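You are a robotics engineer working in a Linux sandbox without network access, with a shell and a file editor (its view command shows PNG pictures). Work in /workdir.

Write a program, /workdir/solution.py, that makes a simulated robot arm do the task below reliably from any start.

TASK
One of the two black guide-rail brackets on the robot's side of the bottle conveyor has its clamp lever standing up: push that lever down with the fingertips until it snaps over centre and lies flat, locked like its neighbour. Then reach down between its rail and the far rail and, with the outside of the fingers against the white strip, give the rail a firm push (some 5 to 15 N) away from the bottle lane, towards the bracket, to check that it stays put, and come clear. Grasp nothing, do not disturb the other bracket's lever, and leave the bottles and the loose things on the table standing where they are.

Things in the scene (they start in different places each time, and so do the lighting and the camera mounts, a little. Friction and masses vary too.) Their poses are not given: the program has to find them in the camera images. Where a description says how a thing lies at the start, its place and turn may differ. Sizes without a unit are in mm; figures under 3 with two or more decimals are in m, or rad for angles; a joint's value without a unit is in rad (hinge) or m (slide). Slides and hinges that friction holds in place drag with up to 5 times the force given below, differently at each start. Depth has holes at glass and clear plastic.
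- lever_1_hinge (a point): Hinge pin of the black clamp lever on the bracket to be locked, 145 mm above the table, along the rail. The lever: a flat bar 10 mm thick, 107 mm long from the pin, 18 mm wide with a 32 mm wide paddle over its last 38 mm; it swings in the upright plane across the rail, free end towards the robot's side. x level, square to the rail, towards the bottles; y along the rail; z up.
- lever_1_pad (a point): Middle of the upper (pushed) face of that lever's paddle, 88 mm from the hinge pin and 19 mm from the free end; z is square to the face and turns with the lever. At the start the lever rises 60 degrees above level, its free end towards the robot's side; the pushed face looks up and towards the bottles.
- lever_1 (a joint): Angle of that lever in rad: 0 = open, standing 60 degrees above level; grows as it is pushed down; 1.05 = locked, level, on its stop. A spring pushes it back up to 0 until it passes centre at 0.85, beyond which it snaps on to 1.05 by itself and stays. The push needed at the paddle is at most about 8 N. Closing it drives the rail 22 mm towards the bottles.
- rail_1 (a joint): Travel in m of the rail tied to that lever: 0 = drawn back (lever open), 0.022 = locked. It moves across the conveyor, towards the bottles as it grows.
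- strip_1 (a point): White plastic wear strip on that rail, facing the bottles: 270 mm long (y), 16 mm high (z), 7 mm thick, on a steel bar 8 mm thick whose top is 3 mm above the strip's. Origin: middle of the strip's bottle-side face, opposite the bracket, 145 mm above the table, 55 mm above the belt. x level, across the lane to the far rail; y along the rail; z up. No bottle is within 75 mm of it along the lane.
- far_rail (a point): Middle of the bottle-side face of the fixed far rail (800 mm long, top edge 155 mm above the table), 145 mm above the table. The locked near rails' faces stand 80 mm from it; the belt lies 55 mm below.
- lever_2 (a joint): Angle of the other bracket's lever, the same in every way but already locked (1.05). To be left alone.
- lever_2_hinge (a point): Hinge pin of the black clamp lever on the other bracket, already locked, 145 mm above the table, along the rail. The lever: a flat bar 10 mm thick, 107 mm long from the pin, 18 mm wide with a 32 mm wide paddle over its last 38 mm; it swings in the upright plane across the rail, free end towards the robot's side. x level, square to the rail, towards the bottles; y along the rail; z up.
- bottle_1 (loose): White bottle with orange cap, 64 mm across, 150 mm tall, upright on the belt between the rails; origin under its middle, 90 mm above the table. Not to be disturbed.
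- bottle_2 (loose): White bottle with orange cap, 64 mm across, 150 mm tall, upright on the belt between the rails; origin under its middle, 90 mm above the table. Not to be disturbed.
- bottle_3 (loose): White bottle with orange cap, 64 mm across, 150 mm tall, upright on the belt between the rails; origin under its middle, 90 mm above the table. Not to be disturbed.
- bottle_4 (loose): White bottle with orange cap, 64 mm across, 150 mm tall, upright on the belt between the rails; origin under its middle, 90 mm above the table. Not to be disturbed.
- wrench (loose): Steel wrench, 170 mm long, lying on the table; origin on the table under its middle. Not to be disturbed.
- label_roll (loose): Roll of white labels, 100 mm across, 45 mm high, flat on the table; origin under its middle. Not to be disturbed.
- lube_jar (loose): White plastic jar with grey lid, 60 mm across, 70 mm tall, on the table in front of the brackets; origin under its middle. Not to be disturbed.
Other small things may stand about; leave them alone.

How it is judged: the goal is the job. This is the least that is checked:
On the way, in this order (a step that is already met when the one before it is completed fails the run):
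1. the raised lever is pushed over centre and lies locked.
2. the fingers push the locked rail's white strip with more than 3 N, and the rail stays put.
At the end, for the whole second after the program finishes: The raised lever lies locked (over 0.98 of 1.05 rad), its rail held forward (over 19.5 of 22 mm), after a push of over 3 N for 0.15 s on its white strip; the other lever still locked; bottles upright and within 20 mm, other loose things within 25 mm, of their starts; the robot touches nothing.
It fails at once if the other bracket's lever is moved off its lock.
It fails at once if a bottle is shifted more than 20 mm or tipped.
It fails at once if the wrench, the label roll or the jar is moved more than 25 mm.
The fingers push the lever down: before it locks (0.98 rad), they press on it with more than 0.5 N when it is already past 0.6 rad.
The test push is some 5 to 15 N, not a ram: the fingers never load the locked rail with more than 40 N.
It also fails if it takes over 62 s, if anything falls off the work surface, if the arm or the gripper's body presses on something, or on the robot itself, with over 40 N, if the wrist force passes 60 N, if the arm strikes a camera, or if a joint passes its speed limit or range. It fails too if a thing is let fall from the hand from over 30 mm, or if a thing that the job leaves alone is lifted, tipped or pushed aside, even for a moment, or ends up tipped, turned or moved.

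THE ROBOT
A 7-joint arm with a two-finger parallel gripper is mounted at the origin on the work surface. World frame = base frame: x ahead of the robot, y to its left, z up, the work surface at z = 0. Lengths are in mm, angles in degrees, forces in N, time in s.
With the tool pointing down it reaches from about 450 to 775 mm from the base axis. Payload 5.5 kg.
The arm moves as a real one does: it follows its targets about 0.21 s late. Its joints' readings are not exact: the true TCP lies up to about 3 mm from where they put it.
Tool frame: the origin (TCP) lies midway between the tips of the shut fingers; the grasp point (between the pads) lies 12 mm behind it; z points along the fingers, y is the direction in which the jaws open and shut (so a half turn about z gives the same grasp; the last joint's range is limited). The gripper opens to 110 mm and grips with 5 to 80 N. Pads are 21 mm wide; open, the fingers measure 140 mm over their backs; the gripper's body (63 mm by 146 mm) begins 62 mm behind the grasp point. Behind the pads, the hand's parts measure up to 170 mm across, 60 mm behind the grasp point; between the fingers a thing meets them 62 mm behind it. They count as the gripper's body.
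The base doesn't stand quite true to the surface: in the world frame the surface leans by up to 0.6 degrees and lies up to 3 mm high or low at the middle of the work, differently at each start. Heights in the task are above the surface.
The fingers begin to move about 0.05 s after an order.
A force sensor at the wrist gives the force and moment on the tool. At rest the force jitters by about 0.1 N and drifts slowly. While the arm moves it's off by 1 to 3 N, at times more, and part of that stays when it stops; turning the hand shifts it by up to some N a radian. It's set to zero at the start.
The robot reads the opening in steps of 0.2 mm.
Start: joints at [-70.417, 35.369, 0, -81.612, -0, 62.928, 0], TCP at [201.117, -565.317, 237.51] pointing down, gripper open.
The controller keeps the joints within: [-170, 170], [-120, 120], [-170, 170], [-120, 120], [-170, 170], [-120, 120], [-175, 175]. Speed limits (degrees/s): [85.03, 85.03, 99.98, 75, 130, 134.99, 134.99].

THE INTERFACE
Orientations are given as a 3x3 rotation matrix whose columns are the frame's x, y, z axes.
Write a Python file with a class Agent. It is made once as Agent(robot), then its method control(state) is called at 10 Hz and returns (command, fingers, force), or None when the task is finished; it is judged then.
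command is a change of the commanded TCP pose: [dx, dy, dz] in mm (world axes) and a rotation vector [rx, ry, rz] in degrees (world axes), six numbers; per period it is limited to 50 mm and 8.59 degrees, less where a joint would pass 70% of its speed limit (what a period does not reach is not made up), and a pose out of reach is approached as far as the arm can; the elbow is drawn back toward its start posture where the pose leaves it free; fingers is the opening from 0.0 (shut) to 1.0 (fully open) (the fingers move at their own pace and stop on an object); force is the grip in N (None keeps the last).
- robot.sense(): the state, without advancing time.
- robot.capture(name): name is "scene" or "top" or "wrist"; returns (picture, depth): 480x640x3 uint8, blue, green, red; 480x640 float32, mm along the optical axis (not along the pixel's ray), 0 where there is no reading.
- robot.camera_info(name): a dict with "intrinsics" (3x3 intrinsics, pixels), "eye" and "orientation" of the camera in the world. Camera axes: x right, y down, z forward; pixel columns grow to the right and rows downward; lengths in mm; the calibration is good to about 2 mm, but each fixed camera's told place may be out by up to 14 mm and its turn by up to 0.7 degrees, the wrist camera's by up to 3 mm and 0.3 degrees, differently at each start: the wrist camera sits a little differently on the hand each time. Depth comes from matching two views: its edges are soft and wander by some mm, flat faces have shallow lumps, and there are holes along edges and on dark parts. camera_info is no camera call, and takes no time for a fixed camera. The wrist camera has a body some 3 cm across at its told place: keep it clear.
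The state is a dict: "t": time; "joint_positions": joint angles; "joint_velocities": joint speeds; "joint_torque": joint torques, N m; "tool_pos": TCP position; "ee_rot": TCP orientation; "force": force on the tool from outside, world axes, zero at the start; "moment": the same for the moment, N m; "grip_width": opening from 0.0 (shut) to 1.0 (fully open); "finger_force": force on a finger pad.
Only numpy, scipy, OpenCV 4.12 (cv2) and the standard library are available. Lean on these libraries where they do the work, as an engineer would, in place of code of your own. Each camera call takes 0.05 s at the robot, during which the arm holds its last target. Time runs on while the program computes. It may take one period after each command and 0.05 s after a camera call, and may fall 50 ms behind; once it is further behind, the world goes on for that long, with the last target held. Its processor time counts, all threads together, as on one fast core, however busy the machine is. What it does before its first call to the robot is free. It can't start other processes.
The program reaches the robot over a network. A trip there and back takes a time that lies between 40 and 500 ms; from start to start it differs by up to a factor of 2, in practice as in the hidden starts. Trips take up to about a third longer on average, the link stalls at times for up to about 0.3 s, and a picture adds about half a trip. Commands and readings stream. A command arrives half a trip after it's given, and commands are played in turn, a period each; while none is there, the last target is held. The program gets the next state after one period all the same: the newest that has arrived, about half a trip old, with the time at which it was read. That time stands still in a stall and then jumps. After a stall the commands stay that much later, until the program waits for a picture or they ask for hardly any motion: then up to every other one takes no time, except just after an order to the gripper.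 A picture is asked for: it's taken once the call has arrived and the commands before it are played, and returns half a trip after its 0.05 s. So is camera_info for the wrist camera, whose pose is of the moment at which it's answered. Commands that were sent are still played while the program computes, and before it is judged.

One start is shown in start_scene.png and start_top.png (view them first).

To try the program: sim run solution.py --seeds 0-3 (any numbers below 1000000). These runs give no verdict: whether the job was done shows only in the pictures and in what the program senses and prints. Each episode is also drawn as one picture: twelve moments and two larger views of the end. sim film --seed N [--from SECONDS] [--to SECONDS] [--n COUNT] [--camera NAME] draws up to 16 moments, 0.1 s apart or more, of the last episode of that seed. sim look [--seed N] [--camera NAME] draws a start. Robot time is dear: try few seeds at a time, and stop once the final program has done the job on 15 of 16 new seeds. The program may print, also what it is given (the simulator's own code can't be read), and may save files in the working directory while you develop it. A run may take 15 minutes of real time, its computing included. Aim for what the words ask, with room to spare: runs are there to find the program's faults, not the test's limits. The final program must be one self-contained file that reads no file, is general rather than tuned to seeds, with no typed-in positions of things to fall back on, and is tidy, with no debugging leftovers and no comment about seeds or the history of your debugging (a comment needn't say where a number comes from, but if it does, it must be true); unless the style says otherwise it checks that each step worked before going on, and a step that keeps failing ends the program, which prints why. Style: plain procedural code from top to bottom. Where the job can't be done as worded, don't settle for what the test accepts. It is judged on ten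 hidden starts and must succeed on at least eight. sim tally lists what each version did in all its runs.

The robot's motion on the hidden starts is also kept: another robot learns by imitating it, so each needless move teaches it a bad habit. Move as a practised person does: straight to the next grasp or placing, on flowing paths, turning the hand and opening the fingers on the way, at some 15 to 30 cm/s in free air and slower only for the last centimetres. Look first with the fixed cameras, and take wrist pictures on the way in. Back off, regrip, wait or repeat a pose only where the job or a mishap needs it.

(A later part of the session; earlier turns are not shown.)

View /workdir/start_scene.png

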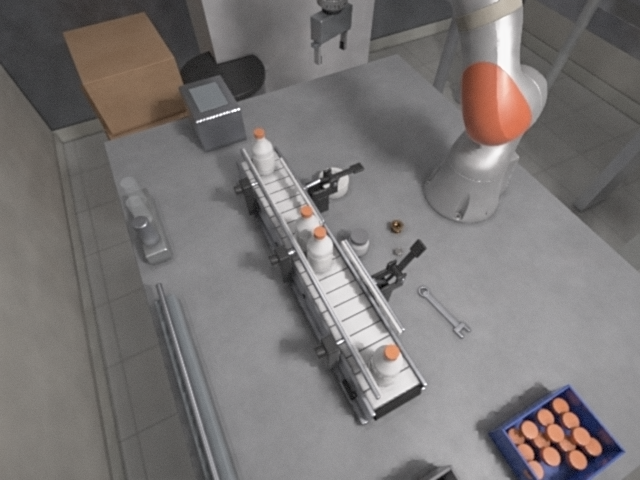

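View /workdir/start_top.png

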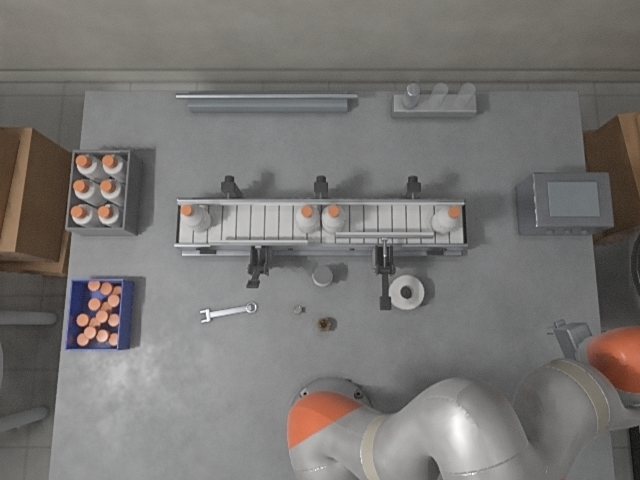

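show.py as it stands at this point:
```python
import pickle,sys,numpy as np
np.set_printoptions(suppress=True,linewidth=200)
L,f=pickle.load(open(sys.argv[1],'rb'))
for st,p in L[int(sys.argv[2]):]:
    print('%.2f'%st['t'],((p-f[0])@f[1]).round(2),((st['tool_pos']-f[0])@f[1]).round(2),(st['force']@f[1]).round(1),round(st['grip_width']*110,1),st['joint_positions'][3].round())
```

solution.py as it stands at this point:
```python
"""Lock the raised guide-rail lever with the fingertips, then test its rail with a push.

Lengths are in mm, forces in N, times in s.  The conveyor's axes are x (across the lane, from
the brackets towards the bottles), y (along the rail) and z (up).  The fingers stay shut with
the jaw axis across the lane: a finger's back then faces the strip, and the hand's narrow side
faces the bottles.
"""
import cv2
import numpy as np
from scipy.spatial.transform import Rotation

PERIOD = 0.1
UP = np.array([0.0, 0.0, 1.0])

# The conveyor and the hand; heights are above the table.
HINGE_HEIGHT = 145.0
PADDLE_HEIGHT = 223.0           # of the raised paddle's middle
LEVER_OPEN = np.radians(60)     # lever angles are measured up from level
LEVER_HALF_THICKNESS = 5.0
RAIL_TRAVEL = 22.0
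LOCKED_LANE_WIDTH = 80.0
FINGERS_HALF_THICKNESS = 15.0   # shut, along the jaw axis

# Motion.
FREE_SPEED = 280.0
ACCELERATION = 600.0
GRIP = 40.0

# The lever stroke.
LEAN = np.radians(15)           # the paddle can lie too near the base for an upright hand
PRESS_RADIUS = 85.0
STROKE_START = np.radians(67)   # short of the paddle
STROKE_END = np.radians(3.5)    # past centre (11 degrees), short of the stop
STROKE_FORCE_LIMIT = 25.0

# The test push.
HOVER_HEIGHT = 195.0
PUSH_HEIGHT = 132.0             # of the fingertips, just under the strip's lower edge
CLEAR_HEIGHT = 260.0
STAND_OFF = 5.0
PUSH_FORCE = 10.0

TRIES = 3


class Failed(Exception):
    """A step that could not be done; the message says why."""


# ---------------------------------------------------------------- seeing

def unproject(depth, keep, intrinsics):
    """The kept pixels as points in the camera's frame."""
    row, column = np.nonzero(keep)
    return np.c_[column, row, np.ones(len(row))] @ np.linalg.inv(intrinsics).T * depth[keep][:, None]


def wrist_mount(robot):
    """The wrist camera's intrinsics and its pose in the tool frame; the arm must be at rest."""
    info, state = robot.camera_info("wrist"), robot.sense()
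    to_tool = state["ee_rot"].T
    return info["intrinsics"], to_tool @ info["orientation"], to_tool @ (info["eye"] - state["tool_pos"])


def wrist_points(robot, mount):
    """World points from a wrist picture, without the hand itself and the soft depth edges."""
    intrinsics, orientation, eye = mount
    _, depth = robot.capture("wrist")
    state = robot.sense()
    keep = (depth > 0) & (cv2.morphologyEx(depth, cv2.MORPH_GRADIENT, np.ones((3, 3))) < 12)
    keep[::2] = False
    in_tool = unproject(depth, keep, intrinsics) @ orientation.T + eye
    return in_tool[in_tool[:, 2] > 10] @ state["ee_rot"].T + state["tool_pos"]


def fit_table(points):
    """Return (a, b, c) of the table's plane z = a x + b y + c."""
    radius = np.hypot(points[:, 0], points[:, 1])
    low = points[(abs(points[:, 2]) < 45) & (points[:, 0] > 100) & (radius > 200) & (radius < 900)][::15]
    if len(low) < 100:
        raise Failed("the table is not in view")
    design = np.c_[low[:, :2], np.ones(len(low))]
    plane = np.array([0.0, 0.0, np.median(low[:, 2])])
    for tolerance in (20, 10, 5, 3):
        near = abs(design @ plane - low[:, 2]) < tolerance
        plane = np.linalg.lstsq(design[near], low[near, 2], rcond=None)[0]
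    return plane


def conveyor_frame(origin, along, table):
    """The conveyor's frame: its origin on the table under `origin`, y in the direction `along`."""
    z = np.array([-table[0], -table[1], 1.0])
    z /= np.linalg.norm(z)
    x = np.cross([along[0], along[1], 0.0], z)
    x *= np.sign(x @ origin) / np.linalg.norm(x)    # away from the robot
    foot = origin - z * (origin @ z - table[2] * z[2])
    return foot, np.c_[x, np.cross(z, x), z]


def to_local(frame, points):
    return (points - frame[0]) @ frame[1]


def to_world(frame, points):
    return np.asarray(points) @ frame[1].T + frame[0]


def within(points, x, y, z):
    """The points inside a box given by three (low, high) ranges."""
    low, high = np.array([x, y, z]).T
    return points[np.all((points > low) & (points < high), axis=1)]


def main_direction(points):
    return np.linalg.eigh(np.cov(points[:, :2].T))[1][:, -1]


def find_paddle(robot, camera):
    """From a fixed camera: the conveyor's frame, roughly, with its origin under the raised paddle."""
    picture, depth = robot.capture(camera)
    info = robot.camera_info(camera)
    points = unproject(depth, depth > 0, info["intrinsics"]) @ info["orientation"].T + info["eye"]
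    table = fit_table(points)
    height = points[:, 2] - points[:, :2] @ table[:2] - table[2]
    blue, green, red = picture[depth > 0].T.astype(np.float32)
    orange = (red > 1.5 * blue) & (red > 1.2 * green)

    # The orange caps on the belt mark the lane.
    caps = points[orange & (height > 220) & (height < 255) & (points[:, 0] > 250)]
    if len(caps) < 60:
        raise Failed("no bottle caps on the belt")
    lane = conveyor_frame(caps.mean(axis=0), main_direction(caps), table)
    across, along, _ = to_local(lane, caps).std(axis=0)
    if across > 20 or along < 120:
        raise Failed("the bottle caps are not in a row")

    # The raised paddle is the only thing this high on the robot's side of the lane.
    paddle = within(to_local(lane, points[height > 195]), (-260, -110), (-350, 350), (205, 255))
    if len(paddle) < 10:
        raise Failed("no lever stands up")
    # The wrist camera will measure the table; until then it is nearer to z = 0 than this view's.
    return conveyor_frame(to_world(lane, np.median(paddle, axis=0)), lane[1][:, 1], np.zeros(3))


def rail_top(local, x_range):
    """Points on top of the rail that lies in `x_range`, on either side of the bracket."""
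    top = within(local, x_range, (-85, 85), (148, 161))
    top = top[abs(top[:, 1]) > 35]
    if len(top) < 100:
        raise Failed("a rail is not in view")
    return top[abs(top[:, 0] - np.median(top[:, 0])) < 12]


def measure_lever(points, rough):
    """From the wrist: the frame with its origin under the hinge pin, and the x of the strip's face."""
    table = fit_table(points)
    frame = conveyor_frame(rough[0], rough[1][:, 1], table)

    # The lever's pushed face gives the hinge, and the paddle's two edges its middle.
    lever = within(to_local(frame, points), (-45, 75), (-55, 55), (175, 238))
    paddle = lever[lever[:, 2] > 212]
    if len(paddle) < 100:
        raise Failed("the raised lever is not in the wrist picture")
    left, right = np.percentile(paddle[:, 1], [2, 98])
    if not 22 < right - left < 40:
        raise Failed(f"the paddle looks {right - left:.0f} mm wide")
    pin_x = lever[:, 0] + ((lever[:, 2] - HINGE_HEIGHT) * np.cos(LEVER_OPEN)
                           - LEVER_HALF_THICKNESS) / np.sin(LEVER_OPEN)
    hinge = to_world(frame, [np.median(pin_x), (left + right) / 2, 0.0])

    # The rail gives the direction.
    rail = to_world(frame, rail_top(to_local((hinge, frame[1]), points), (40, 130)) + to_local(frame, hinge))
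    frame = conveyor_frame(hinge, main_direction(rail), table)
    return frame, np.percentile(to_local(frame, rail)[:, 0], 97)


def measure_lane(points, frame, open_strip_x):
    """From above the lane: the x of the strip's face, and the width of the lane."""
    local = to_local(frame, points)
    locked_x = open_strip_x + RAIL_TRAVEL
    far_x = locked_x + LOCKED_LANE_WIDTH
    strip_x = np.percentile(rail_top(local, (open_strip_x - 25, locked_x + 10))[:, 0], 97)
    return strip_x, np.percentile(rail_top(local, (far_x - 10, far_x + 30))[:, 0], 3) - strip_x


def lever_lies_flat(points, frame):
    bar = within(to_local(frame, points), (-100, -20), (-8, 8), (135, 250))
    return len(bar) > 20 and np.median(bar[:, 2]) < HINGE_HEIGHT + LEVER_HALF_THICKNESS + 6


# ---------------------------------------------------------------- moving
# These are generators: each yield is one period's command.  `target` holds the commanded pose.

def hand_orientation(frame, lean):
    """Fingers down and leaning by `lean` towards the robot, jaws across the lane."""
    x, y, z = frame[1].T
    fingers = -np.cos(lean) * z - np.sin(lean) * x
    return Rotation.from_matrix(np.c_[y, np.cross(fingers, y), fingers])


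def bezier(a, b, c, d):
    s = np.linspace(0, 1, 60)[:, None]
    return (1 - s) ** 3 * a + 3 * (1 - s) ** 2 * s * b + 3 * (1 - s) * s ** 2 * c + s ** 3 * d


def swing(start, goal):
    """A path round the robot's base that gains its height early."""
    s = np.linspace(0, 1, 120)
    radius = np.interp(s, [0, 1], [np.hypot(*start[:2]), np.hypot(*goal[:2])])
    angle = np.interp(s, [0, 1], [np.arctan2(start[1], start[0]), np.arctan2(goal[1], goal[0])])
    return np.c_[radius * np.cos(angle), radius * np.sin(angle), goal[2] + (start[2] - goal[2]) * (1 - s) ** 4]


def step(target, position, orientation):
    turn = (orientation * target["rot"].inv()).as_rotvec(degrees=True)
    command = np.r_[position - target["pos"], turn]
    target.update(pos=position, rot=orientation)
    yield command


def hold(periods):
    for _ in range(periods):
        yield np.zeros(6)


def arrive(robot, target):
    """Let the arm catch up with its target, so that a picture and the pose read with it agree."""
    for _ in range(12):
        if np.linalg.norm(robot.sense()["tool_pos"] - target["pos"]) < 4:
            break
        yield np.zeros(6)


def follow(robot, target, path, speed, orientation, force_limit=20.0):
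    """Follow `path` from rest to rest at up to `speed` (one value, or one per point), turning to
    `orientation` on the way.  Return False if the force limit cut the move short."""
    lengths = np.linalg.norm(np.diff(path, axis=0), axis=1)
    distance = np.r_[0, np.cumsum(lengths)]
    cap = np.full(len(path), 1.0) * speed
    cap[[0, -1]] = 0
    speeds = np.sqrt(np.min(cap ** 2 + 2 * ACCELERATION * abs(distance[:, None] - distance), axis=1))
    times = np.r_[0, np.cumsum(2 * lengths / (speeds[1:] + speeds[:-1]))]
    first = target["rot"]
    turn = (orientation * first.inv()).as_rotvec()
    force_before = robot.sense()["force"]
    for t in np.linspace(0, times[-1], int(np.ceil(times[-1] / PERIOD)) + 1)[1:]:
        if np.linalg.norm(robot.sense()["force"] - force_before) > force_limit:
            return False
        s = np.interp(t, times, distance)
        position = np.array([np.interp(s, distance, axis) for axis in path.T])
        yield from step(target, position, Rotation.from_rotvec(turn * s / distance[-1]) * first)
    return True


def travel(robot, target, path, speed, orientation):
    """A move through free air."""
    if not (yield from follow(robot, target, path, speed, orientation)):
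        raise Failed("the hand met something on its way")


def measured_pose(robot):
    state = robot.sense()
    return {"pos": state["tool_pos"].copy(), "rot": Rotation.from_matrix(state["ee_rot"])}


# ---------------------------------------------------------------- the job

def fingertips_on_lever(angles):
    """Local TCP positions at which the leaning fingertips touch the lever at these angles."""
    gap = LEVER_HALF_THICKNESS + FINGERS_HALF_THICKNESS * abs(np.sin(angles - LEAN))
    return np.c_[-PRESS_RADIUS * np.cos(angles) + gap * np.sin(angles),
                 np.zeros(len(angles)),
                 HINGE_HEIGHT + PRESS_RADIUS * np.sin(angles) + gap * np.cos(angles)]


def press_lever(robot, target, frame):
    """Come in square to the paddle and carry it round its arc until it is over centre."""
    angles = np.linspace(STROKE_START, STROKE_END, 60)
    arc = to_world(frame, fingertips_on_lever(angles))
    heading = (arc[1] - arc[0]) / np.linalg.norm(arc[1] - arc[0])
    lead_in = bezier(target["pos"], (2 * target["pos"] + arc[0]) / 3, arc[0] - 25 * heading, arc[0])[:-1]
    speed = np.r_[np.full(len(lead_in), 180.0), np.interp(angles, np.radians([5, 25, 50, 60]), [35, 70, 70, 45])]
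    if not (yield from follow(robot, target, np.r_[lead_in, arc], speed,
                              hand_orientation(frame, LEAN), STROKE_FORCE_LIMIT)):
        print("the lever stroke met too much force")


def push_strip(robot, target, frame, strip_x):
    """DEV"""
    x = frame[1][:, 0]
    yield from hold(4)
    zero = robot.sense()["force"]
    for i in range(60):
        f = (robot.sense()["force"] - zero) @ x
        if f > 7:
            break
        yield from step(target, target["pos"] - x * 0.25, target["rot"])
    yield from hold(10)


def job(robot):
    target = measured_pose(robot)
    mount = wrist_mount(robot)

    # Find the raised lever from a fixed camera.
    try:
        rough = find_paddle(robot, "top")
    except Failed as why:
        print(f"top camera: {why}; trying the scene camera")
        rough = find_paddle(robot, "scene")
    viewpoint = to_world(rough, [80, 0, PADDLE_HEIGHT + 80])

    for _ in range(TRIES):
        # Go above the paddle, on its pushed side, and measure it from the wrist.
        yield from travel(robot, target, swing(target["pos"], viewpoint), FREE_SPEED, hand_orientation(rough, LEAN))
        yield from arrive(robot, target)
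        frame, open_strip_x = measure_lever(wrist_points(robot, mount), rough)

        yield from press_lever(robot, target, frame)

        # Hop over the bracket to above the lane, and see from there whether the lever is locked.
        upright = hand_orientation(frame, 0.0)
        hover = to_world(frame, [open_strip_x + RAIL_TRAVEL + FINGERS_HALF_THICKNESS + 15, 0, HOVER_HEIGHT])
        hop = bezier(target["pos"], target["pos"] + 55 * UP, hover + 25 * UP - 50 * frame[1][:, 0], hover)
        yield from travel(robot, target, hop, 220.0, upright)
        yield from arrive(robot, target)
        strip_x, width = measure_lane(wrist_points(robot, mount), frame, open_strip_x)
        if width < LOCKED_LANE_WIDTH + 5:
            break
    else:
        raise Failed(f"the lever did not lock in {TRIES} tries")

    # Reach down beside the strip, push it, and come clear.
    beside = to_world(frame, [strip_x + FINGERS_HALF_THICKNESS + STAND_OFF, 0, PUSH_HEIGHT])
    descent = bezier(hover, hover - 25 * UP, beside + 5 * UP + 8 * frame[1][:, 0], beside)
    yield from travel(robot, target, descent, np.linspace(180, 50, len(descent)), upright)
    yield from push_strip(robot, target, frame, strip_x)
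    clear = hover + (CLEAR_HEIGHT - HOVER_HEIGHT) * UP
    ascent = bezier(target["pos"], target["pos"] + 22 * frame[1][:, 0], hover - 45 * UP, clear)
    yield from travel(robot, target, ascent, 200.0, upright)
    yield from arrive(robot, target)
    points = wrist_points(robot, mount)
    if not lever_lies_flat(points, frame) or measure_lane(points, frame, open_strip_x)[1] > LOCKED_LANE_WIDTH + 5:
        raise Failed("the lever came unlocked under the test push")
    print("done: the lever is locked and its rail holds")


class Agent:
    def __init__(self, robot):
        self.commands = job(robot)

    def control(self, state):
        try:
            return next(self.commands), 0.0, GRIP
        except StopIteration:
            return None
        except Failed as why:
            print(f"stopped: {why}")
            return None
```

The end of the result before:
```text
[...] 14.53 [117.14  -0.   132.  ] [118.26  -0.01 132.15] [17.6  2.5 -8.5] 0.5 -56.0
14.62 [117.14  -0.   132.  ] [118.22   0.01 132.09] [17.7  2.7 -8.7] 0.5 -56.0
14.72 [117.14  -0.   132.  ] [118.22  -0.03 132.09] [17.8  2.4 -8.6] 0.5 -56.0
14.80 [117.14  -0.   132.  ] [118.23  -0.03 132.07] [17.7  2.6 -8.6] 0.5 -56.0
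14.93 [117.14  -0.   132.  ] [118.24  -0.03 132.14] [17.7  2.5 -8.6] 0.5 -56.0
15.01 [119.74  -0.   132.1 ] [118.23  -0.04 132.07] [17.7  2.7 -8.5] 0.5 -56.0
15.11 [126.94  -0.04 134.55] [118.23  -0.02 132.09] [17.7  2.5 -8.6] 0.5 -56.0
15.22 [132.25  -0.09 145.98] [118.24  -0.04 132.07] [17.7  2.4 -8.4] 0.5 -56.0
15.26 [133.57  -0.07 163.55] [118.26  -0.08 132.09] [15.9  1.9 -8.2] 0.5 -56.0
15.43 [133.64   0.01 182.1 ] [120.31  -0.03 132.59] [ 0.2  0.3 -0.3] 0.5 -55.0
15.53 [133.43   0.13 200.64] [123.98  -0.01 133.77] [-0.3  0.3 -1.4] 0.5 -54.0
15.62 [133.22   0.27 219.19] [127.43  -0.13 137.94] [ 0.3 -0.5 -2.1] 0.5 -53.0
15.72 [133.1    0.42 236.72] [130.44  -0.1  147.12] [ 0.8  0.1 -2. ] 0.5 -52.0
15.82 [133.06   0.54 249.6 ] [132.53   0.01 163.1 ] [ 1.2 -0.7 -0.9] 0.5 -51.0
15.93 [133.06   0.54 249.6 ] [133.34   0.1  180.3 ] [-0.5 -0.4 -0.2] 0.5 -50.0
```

```bash
cd /workdir; python3 - <<'E'
s=open('solution.py').read()
s=s.replace('''    return in_tool[in_tool[:, 2] > 10] @''','''    # The shut fingers are in view, and show how far the camera sits off its told place across them.
    fingers = within(in_tool, (-15, -6), (-22, 22), (-50, -10))
    if len(fingers) > 100:
        in_tool[:, 1] -= np.percentile(fingers[:, 1], [3, 97]).mean()
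    return in_tool[in_tool[:, 2] > 10] @''')
a=s.index('def within');b=s.index('def main_direction');w=s[a:b];s=s[:a]+s[b:]
s=s.replace('def unproject',w+'def unproject')
a=s.index('def hold(');b=s.index('def follow(')
s=s[:a]+'''def arrive(robot, target, speed=60.0):
    """Let the lagging arm catch up with its target and slow to `speed`."""
    state = robot.sense()
    for _ in range(15):
        yield np.zeros(6)
        before, state = state, robot.sense()
        slow = np.linalg.norm(state["tool_pos"] - before["tool_pos"]) < speed * (state["t"] - before["t"])
        if slow and np.linalg.norm(state["tool_pos"] - target["pos"]) < 4:
            break


'''+s[b:]
a=s.index('def push_strip');b=s.index('def job(')
s=s[:a]+'''def push_strip(robot, target, frame, strip_x, force_zero):
    """Close in on the strip and lean on it; return what went wrong, or None if the rail held.

    The target is kept a fixed lead ahead of the measured position.  In free air that is a slow
    creep; on the strip the arm's own stiffness turns it into the push, however late the readings.
    """
    towards = -frame[1][:, 0]
    yield from arrive(robot, target, speed=1.5)
    state = robot.sense()
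    target["pos"] = state["tool_pos"] - towards * ((state["force"] - force_zero) @ towards) / ARM_STIFFNESS
    touched_at = firm_since = None
    for _ in range(120):
        state = robot.sense()
        force = (force_zero - state["force"]) @ towards
        depth = strip_x + FINGERS_HALF_THICKNESS - to_local(frame, state["tool_pos"])[0]
        if touched_at is None and force > 2.5:
            touched_at = depth
        if depth > 8 or (touched_at is not None and depth - touched_at > 2.5):
            return "the rail gave way under the test push"
        if force < FIRM_FORCE:
            firm_since = None
        elif firm_since is None:
            firm_since = state["t"]
        elif state["t"] - firm_since >= PUSH_TIME:
            print(f"pushed the strip with {force:.1f} N; it gave {depth - touched_at:.1f} mm")
            return None
        advance = (state["tool_pos"] - target["pos"]) @ towards + PUSH_FORCE / ARM_STIFFNESS
        yield from step(target, target["pos"] + advance * towards, target["rot"])
    return "the test push did not become firm"


'''+s[b:]
s=s.replace('''rough)

        yield from press''','''rough)
        target = measured_pose(robot)

        yield from press''')
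s=s.replace('''        if width < LOCKED''','''        target = measured_pose(robot)
        if width < LOCKED''')
s=s.replace('''    beside = to_w''','''    force_zero = robot.sense()["force"]
    beside = to_w''')
s=s.replace("descent = bezier(hover,",'descent = bezier(target["pos"],')
s=s.replace("    yield from push_strip(robot, target, frame, strip_x)","    fault = yield from push_strip(robot, target, frame, strip_x, force_zero)")
s=s.replace('''200.0, upright)
''','''200.0, upright)
    if fault:
        raise Failed(fault)
''')
s=s.replace('''STAND_OFF = 5.0
PUSH_FORCE = 10.0
''','''STAND_OFF = 2.0
ARM_STIFFNESS = 15.5            # N/mm across the lane, measured against the strip
PUSH_FORCE = 10.0
FIRM_FORCE = 6.0
PUSH_TIME = 0.5
''')
s=s.replace('''    strip_x = np.percentile(rail_top(local, (open_strip_x - 25, locked_x + 10))[:, 0], 97)''','''    strip_x = np.percentile(rail_top(local, (open_strip_x - 25, locked_x + 10))[:, 0], 97)''')
open('solution.py','w').write(s)
E
rm data/log*; cat solution.py tail.py > dev.py; sim run dev.py --seeds 0-3;  for f in data/log*; do python3 show.py $f -48 | head -40; echo; done
```

```text
seed 0: ran (14.9 s)
  peaks (forces smoothed over 0.04 s; joint_speed as a share of its limit): {'wrist_N': 11.91, 'joint_speed': 0.37}
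  printed:
    hinge [ 458.  -144.9    2.4] z [-0.0097 -0.0035  0.9999] strip 81.1 rough [-39.6   3.   -2.1] dyaw -0.65
    strip,width [103.9  80.5]
    pushed the strip with 9.7 N; it gave 0.1 mm
    strip,width [103.5  80.8]
    done: the lever is locked and its rail holds
    data/log_457_144.pkl
seed 1: ran (15.31 s)
  peaks (forces smoothed over 0.04 s; joint_speed as a share of its limit): {'wrist_N': 11.11, 'joint_speed': 0.36}
  printed:
    hinge [ 5.131e+02 -4.400e+01  1.000e-01] z [ 0.0016 -0.0014  1.    ] strip 80.8 rough [-45.9  23.5  -0.2] dyaw 0.08
    strip,width [103.6  80.4]
    pushed the strip with 9.3 N; it gave 0.1 mm
    strip,width [103.5  80.7]
    done: the lever is locked and its rail holds
    data/log_513_43.pkl
seed 2: ran (15.44 s)
  peaks (forces smoothed over 0.04 s; joint_speed as a share of its limit): {'wrist_N': 11.19, 'joint_speed': 0.4}
  printed:
    hinge [ 470.3 -235.4   -2.3] z [-0.0047 -0.0041  1.    ] strip 81.3 rough [-35.    4.1   2.4] dyaw 0.29
    strip,width [104.8  80.2]
    pushed the strip with 9.4 N; it gave 0.1 mm
    strip,width [104.2  80.5]
    done: the lever is locked and its rail holds
    data/log_470_235.pkl
seed 3: ran (15.07 s)
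  peaks (forces smoothed over 0.04 s; joint_speed as a share of its limit): {'wrist_N': 11.28, 'joint_speed': 0.39}
  printed:
    hinge [ 487.7 -223.2   -2. ] z [-0.0176 -0.0015  0.9998] strip 81.1 rough [-45.   -7.4   2.8] dyaw -0.0
    strip,width [103.7  80.2]
    pushed the strip with 9.2 N; it gave 0.1 mm
    strip,width [103.1  80.9]
    done: the lever is locked and its rail holds
    data/log_487_223.pkl
seed 0 drawn, picture: /workdir/pics/film_14_0.png
seed 1 drawn, picture: /workdir/pics/film_14_1.png
seed 2 drawn, picture: /workdir/pics/film_14_2.png
seed 3 drawn, picture: /workdir/pics/film_14_3.png
4 run
8.69 [121.2   -0.05 131.9 ] [125.42  -0.04 139.87] [ 0.2 -0.3 -0.8] 0.5 -85.0
8.78 [121.2   -0.05 131.9 ] [123.24  -0.07 135.51] [ 0.9  0.2 -0.7] 0.5 -86.0
8.88 [121.2   -0.05 131.9 ] [122.02  -0.03 133.32] [ 0.1 -0.  -0.6] 0.5 -86.0
8.99 [121.2   -0.05 131.9 ] [121.46  -0.05 132.36] [ 0.2 -0.2  0.2] 0.5 -86.0
9.08 [121.2   -0.05 131.9 ] [121.29  -0.02 132.07] [ 0.  -0.2  0.1] 0.5 -86.0
9.18 [121.2   -0.05 131.9 ] [121.22  -0.05 131.95] [ 0.2 -0.2  0.2] 0.5 -86.0
9.28 [120.55  -0.05 131.9 ] [121.21  -0.03 131.95] [ 0.3 -0.1  0.2] 0.5 -86.0
9.38 [120.51  -0.05 131.9 ] [121.17  -0.02 131.88] [ 0.4  0.1 -0. ] 0.5 -86.0
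9.45 [120.52  -0.05 131.9 ] [121.19  -0.04 131.92] [ 0.4 -0.1 -0. ] 0.5 -86.0
9.58 [120.21  -0.05 131.9 ] [120.88  -0.07 131.89] [ 0.3 -0.2  0.1] 0.5 -86.0
9.69 [119.99  -0.05 131.9 ] [120.66  -0.02 131.87] [ 0.4 -0.   0.1] 0.5 -86.0
9.78 [119.86  -0.05 131.9 ] [120.53  -0.03 131.86] [ 0.3 -0.3  0.2] 0.5 -86.0
9.88 [119.71  -0.05 131.9 ] [120.37  -0.05 131.89] [ 0.4 -0.4 -0.1] 0.5 -86.0
9.99 [119.46  -0.05 131.9 ] [120.13  -0.05 131.88] [ 0.2 -0.1  0.1] 0.5 -86.0
10.09 [119.3   -0.05 131.9 ] [119.97  -0.   131.89] [ 0.3 -0.3  0.3] 0.5 -86.0
10.18 [119.16  -0.05 131.9 ] [119.82  -0.07 131.9 ] [ 0.4 -0.1 -0. ] 0.5 -86.0
10.28 [118.96  -0.05 131.9 ] [119.63  -0.04 131.91] [ 0.4 -0.4  0.2] 0.5 -86.0
10.39 [118.77  -0.05 131.9 ] [119.44  -0.03 131.92] [ 0.4 -0.1 -0.2] 0.5 -86.0
10.49 [118.59  -0.05 131.9 ] [119.26  -0.04 131.91] [ 0.4 -0.4  0. ] 0.5 -86.0
10.59 [118.43  -0.05 131.9 ] [119.1   -0.04 131.91] [ 0.5 -0.   0.2] 0.5 -86.0
10.68 [118.23  -0.05 131.9 ] [118.9   -0.04 131.89] [ 0.6 -0.   0.3] 0.5 -86.0
10.78 [118.06  -0.05 131.9 ] [118.72  -0.01 131.89] [ 0.3 -0.4  0.2] 0.5 -87.0
10.89 [117.87  -0.05 131.9 ] [118.54  -0.04 131.88] [ 0.4 -0.2  0.4] 0.5 -87.0
10.99 [117.69  -0.05 131.9 ] [118.36  -0.06 131.9 ] [0.2 0.1 0. ] 0.5 -87.0
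11.08 [117.53  -0.05 131.9 ] [118.2   -0.06 131.92] [ 0.5 -0.3 -0.1] 0.5 -87.0
11.19 [117.39  -0.05 131.9 ] [118.06  -0.06 131.93] [ 1.5 -0.  -0.6] 0.5 -87.0
11.28 [117.32  -0.05 131.9 ] [117.99  -0.03 131.9 ] [ 3.4 -0.3 -2. ] 0.5 -87.0
11.39 [117.27  -0.05 131.9 ] [117.94  -0.04 131.94] [ 5.4 -0.4 -3. ] 0.5 -87.0
11.48 [117.25  -0.05 131.9 ] [117.92  -0.04 131.94] [ 6.8 -0.2 -4.4] 0.5 -87.0
11.59 [117.22  -0.05 131.9 ] [117.89  -0.09 131.94] [ 8.1 -0.2 -4.8] 0.5 -87.0
11.69 [117.2   -0.05 131.9 ] [117.87  -0.04 131.95] [ 8.7 -0.2 -5.4] 0.5 -87.0
11.79 [117.17  -0.05 131.9 ] [117.84  -0.07 131.95] [ 9.6 -0.2 -6.3] 0.5 -87.0
11.89 [117.19  -0.05 131.9 ] [117.86  -0.04 131.95] [10.1 -0.3 -6.3] 0.5 -87.0
11.99 [119.79  -0.06 132.01] [117.84  -0.04 131.96] [10.1 -0.1 -6.2] 0.5 -87.0
12.08 [126.99  -0.07 134.46] [117.82  -0.03 131.95] [10.3 -0.3 -6.4] 0.5 -87.0
12.19 [132.3   -0.09 145.91] [117.88  -0.01 131.92] [ 6.5 -0.2 -4.8] 0.5 -87.0
12.29 [133.67  -0.07 163.47] [118.87  -0.03 132.09] [-0.7  0.1 -0.5] 0.5 -86.0
12.39 [133.8   -0.02 182.02] [122.89  -0.08 133.84] [-0.4  0.3 -1.7] 0.5 -86.0
12.49 [133.68   0.04 200.57] [127.75  -0.04 140.35] [ 0.2  1.  -1.6] 0.5 -85.0
12.59 [133.56   0.11 219.12] [131.17  -0.05 152.59] [ 0.3  0.6 -1. ] 0.5 -84.0

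9.13 [122.14   0.06 131.88] [122.27   0.05 132.17] [ 0.  -0.3 -0.2] 0.5 -76.0
9.23 [122.14   0.06 131.88] [122.17   0.03 132.01] [ 0.  -0.2  0. ] 0.5 -76.0
9.34 [121.49   0.06 131.88] [122.11   0.07 131.91] [ 0.  -0.1  0.1] 0.5 -76.0
9.44 [121.48   0.06 131.88] [122.11   0.04 131.91] [ 0.1 -0.3  0.1] 0.5 -76.0
9.54 [121.51   0.06 131.88] [122.14   0.02 131.9 ] [ 0.1 -0.3 -0.1] 0.5 -76.0
9.62 [121.4    0.06 131.88] [122.03   0.04 131.91] [ 0.1 -0.2 -0.1] 0.5 -76.0
9.74 [121.06   0.06 131.88] [121.69   0.02 131.92] [ 0.2 -0.2  0.1] 0.5 -76.0
9.84 [120.93   0.06 131.88] [121.55   0.02 131.9 ] [ 0.  -0.4  0.2] 0.5 -76.0
9.94 [120.88   0.06 131.88] [121.5    0.04 131.9 ] [ 0.1 -0.4  0.2] 0.5 -76.0
10.03 [120.78   0.06 131.88] [121.41   0.01 131.91] [-0.1 -0.1  0.4] 0.5 -76.0
10.13 [120.58   0.06 131.88] [121.2    0.05 131.89] [ 0.1 -0.3  0.1] 0.5 -76.0
10.24 [120.37   0.06 131.88] [121.    -0.02 131.87] [ 0.1 -0.3  0.2] 0.5 -76.0
10.34 [120.29   0.06 131.88] [120.91   0.03 131.88] [-0.1 -0.3  0.3] 0.5 -76.0
10.44 [120.17   0.06 131.88] [120.8   -0.01 131.9 ] [ 0.2 -0.2  0.1] 0.5 -76.0
10.54 [120.02   0.06 131.88] [120.64   0.03 131.9 ] [ 0.  -0.2 -0.1] 0.5 -76.0
10.64 [119.83   0.06 131.88] [120.46   0.04 131.91] [ 0.1 -0.2  0.1] 0.5 -76.0
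10.74 [119.69   0.06 131.88] [120.31   0.01 131.87] [-0.1 -0.  -0.1] 0.5 -76.0
10.82 [119.56   0.06 131.88] [120.19   0.05 131.85] [ 0.2 -0.2 -0. ] 0.5 -76.0
10.93 [119.44   0.06 131.88] [120.07   0.02 131.89] [ 0.  -0.3  0. ] 0.5 -76.0
11.04 [119.27   0.06 131.88] [119.9   -0.01 131.89] [ 0.1 -0.1  0.2] 0.5 -76.0
11.14 [119.11   0.06 131.88] [119.74   0.03 131.9 ] [ 0.2 -0.3 -0.1] 0.5 -76.0
11.24 [118.97   0.06 131.88] [119.59   0.04 131.87] [ 0.1 -0.4  0.2] 0.5 -76.0
11.34 [118.85   0.06 131.88] [119.47   0.01 131.92] [ 0.  -0.3 -0.1] 0.5 -76.0
11.43 [118.76   0.06 131.88] [119.38   0.02 131.9 ] [ 1.   0.1 -0.3] 0.5 -76.0
11.53 [118.69   0.06 131.88] [119.32   0.   131.9 ] [ 2.8 -0.4 -1.6] 0.5 -76.0
11.63 [118.65   0.06 131.88] [119.27  -0.   131.92] [ 4.3 -0.5 -2.6] 0.5 -76.0
11.73 [118.64   0.06 131.88] [119.27   0.04 131.96] [ 5.9 -0.7 -3.4] 0.5 -76.0
11.84 [118.59   0.06 131.88] [119.21   0.01 131.91] [ 7.1 -0.5 -4.3] 0.5 -76.0
11.93 [118.59   0.06 131.88] [119.21   0.01 131.95] [ 8.  -0.5 -4.6] 0.5 -76.0
12.04 [118.56   0.06 131.88] [119.18   0.08 131.93] [ 8.4 -0.9 -5. ] 0.5 -76.0
12.14 [118.56   0.06 131.88] [119.19   0.1  131.94] [ 8.9 -0.6 -5.3] 0.5 -76.0
12.24 [118.55   0.06 131.88] [119.18   0.03 131.96] [ 9.3 -0.7 -5.5] 0.5 -76.0
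12.34 [121.15   0.06 131.99] [119.19   0.08 131.96] [ 9.5 -0.7 -5.7] 0.5 -76.0
12.44 [128.32   0.03 134.48] [119.16   0.09 131.94] [ 9.8 -0.7 -5.9] 0.5 -76.0
12.54 [133.36  -0.02 146.03] [119.16   0.01 131.94] [ 9.7 -0.7 -5.7] 0.5 -76.0
12.64 [134.44  -0.02 163.6 ] [119.32   0.09 131.93] [ 1.5 -0.3 -1.5] 0.5 -76.0
12.74 [134.35   0.01 182.13] [121.35  -0.   132.37] [-0.4 -0.   0.1] 0.5 -76.0
12.84 [134.05   0.06 200.67] [125.86   0.01 135.4 ] [-0.   0.9 -0.9] 0.5 -75.0
12.94 [133.78   0.13 219.2 ] [130.2   -0.04 143.94] [ 0.3 -0.1 -0.9] 0.5 -74.0
13.04 [133.61   0.21 236.72] [132.84  -0.04 157.79] [ 0.1 -0.1 -0.2] 0.5 -73.0

8.77 [121.04   0.07 131.89] [122.05   0.07 133.6 ] [-0.5  0.2 -0.6] 0.5 -75.0
8.87 [121.04   0.07 131.89] [121.4    0.07 132.53] [-0.3 -0.2 -0.7] 0.5 -76.0
8.97 [121.04   0.07 131.89] [121.15   0.03 132.13] [-0.  -0.1 -0.1] 0.5 -76.0
9.07 [121.04   0.07 131.89] [121.07   0.05 131.98] [ 0.   0.2 -0.3] 0.5 -76.0
9.18 [120.39   0.07 131.89] [121.03   0.05 131.94] [-0.1 -0.  -0.2] 0.5 -76.0
9.27 [120.37   0.07 131.89] [121.02   0.05 131.89] [-0.1 -0.  -0.2] 0.5 -76.0
9.36 [120.38   0.07 131.89] [121.02   0.09 131.89] [ 0.1 -0.1 -0.1] 0.5 -76.0
9.47 [120.16   0.07 131.89] [120.8    0.03 131.89] [-0.1 -0.2 -0.1] 0.5 -76.0
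9.57 [119.91   0.07 131.89] [120.55   0.1  131.9 ] [ 0.  -0.2  0.1] 0.5 -76.0
9.66 [119.79   0.07 131.89] [120.43   0.08 131.9 ] [ 0.  -0.1 -0.1] 0.5 -76.0
9.78 [119.65   0.07 131.89] [120.3    0.03 131.89] [-0.  -0.1  0. ] 0.5 -76.0
9.87 [119.5    0.07 131.89] [120.14   0.07 131.9 ] [-0.2  0.  -0.1] 0.5 -76.0
9.96 [119.34   0.07 131.89] [119.99   0.05 131.92] [-0.1 -0.2 -0.2] 0.5 -76.0
10.07 [119.15   0.07 131.89] [119.8    0.07 131.9 ] [ 0.1  0.1 -0.2] 0.5 -76.0
10.17 [119.02   0.07 131.89] [119.66   0.04 131.93] [ 0.2 -0.1 -0.2] 0.5 -76.0
10.28 [118.85   0.07 131.89] [119.5    0.07 131.9 ] [ 0.2 -0.2 -0.3] 0.5 -76.0
10.37 [118.71   0.07 131.89] [119.35   0.13 131.88] [-0.3 -0.  -0.3] 0.5 -76.0
10.47 [118.55   0.07 131.89] [119.2    0.04 131.94] [-0.2 -0.1 -0.2] 0.5 -76.0
10.57 [118.37   0.07 131.89] [119.02   0.06 131.91] [-0.1  0.1 -0.2] 0.5 -76.0
10.66 [118.22   0.07 131.89] [118.87   0.07 131.9 ] [-0.1 -0.2 -0.1] 0.5 -76.0
10.77 [118.09   0.07 131.89] [118.74   0.08 131.95] [ 0.  -0.2 -0.2] 0.5 -76.0
10.87 [117.9    0.07 131.89] [118.54   0.04 131.91] [-0.1 -0.2 -0.5] 0.5 -76.0
10.97 [117.72   0.07 131.89] [118.37   0.09 131.9 ] [-0.  -0.1 -0.2] 0.5 -76.0
11.07 [117.6    0.07 131.89] [118.24   0.07 131.92] [ 0.  -0.1 -0.4] 0.5 -76.0
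11.17 [117.48   0.07 131.89] [118.13   0.1  131.89] [ 1.4 -0.1 -0.9] 0.5 -76.0
11.28 [117.43   0.07 131.89] [118.08   0.12 131.92] [ 3.3 -0.3 -2.2] 0.5 -76.0
11.38 [117.38   0.07 131.89] [118.03   0.04 131.91] [ 4.7 -0.3 -3.1] 0.5 -76.0
11.47 [117.36   0.07 131.89] [118.01   0.06 131.95] [ 5.9 -0.4 -3.9] 0.5 -76.0
11.57 [117.37   0.07 131.89] [118.02   0.07 131.95] [ 7.  -0.6 -4.6] 0.5 -76.0
11.68 [117.34   0.07 131.89] [117.98   0.11 131.94] [ 8.  -0.8 -5.2] 0.5 -76.0
11.77 [117.34   0.07 131.89] [117.99   0.07 131.98] [ 8.6 -0.9 -5.5] 0.5 -76.0
11.87 [117.31   0.07 131.89] [117.95   0.07 131.95] [ 8.9 -1.  -5.8] 0.5 -76.0
11.96 [117.29   0.07 131.89] [117.94   0.07 131.94] [ 9.  -0.6 -5.9] 0.5 -76.0
12.07 [119.89   0.07 132.  ] [117.93   0.08 131.94] [ 9.2 -0.8 -6. ] 0.5 -76.0
12.17 [127.08   0.06 134.47] [117.92   0.05 131.97] [ 9.6 -0.9 -6.1] 0.5 -76.0
12.26 [132.31   0.03 145.95] [117.9    0.07 131.91] [ 9.9 -0.6 -5.9] 0.5 -76.0
12.37 [133.66   0.02 163.51] [118.07   0.15 131.92] [ 2.9  0.3 -2.8] 0.5 -76.0
12.47 [133.85   0.04 182.05] [119.79   0.06 132.29] [-1.  -0.4 -0.8] 0.5 -76.0
12.57 [133.81   0.08 200.59] [124.26   0.07 134.94] [ 0.1 -0.3 -1.4] 0.5 -75.0
12.68 [133.8    0.12 219.14] [129.15   0.05 143.92] [ 0.5  0.5 -1.4] 0.5 -74.0

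9.11 [121.05   0.01 131.88] [127.63  -0.06 146.76] [-0.  -0.4 -0.4] 0.5 -78.0
9.21 [121.05   0.01 131.88] [125.06  -0.01 139.43] [0.2 0.1 0. ] 0.5 -79.0
9.31 [121.05   0.01 131.88] [122.82  -0.02 135.04] [ 0.   0.3 -0.7] 0.5 -79.0
9.41 [121.05   0.01 131.88] [121.75   0.03 133.1 ] [-0.   0.4 -0.3] 0.5 -80.0
9.51 [121.05   0.01 131.88] [121.3   -0.03 132.37] [ 0.   0.  -0.1] 0.5 -80.0
9.61 [121.05   0.01 131.88] [121.14  -0.01 132.06] [0.1 0.2 0.2] 0.5 -80.0
9.71 [121.05   0.01 131.88] [121.06   0.   131.93] [0.2 0.1 0.2] 0.5 -80.0
9.81 [120.42   0.01 131.88] [121.06  -0.01 131.92] [0.2 0.  0.2] 0.5 -80.0
9.91 [120.39   0.01 131.88] [121.03  -0.04 131.9 ] [ 0.1 -0.   0.2] 0.5 -80.0
10.01 [120.35   0.01 131.88] [121.     0.01 131.91] [0.3 0.1 0.1] 0.5 -80.0
10.11 [120.1    0.01 131.88] [120.74   0.02 131.89] [-0.   0.2  0.5] 0.5 -80.0
10.20 [119.9    0.01 131.88] [120.54  -0.   131.9 ] [ 0.3 -0.1  0.4] 0.5 -80.0
10.31 [119.77   0.01 131.88] [120.41  -0.01 131.91] [0.2 0.1 0.1] 0.5 -80.0
10.41 [119.57   0.01 131.88] [120.22   0.01 131.88] [0.3 0.1 0.3] 0.5 -80.0
10.51 [119.4    0.01 131.88] [120.05   0.01 131.91] [ 0.5 -0.1  0.3] 0.5 -80.0
10.61 [119.22   0.01 131.88] [119.86  -0.05 131.9 ] [0.4 0.1 0.1] 0.5 -80.0
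10.71 [119.06   0.01 131.88] [119.7   -0.04 131.9 ] [0.4 0.  0.2] 0.5 -80.0
10.81 [118.89   0.01 131.88] [119.53  -0.   131.88] [0.1 0.1 0.1] 0.5 -80.0
10.91 [118.74   0.01 131.88] [119.38   0.03 131.93] [ 0.5 -0.   0.2] 0.5 -80.0
11.00 [118.56   0.01 131.88] [119.2    0.01 131.89] [ 0.2 -0.2  0.1] 0.5 -80.0
11.11 [118.38   0.01 131.88] [119.02  -0.01 131.9 ] [0.4 0.1 0.3] 0.5 -80.0
11.21 [118.24   0.01 131.88] [118.88   0.01 131.91] [ 0.3 -0.   0.3] 0.5 -80.0
11.31 [118.03   0.01 131.88] [118.67   0.02 131.89] [0.3 0.1 0. ] 0.5 -80.0
11.41 [117.87   0.01 131.88] [118.52   0.02 131.91] [ 0.4 -0.1 -0.2] 0.5 -80.0
11.51 [117.71   0.01 131.88] [118.35  -0.01 131.92] [ 0.4 -0.2 -0. ] 0.5 -80.0
11.61 [117.57   0.01 131.88] [118.21  -0.03 131.92] [ 1.3  0.  -0.4] 0.5 -80.0
11.71 [117.48   0.01 131.88] [118.12  -0.01 131.88] [ 3.4 -0.3 -1.7] 0.5 -80.0
11.81 [117.48   0.01 131.88] [118.12  -0.05 131.94] [ 5.1 -0.3 -2.9] 0.5 -80.0
11.91 [117.45   0.01 131.88] [118.09  -0.   131.94] [ 6.8 -0.4 -3.7] 0.5 -81.0
12.01 [117.41   0.01 131.88] [118.05  -0.   131.94] [ 7.9 -0.8 -4.4] 0.5 -81.0
12.11 [117.42   0.01 131.88] [118.06  -0.01 131.95] [ 8.3 -0.9 -4.9] 0.5 -81.0
12.21 [117.35   0.01 131.88] [117.99  -0.03 131.91] [ 8.8 -0.6 -5.1] 0.5 -81.0
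12.31 [117.36   0.01 131.88] [118.    -0.02 131.96] [ 9.2 -0.8 -5.4] 0.5 -81.0
12.41 [119.96   0.01 131.99] [118.    -0.01 131.92] [ 9.3 -0.9 -5.4] 0.5 -81.0
12.51 [127.16   0.   134.44] [118.01  -0.02 131.95] [ 9.8 -1.1 -5.6] 0.5 -81.0
12.61 [132.41  -0.   145.91] [118.06  -0.02 131.95] [ 6.  -0.7 -3.9] 0.5 -81.0
12.71 [133.65   0.   163.49] [119.07  -0.03 132.08] [-0.9 -0.3  0.5] 0.5 -80.0
12.80 [133.63   0.02 182.04] [122.7   -0.01 133.55] [-0.1 -0.1 -1.1] 0.5 -79.0
12.91 [133.35   0.04 200.59] [127.91   0.01 140.38] [ 1.2 -0.2 -1.5] 0.5 -78.0
13.01 [133.05   0.07 219.13] [131.24  -0.02 152.62] [ 0.  -0.8 -0.1] 0.5 -77.0
```

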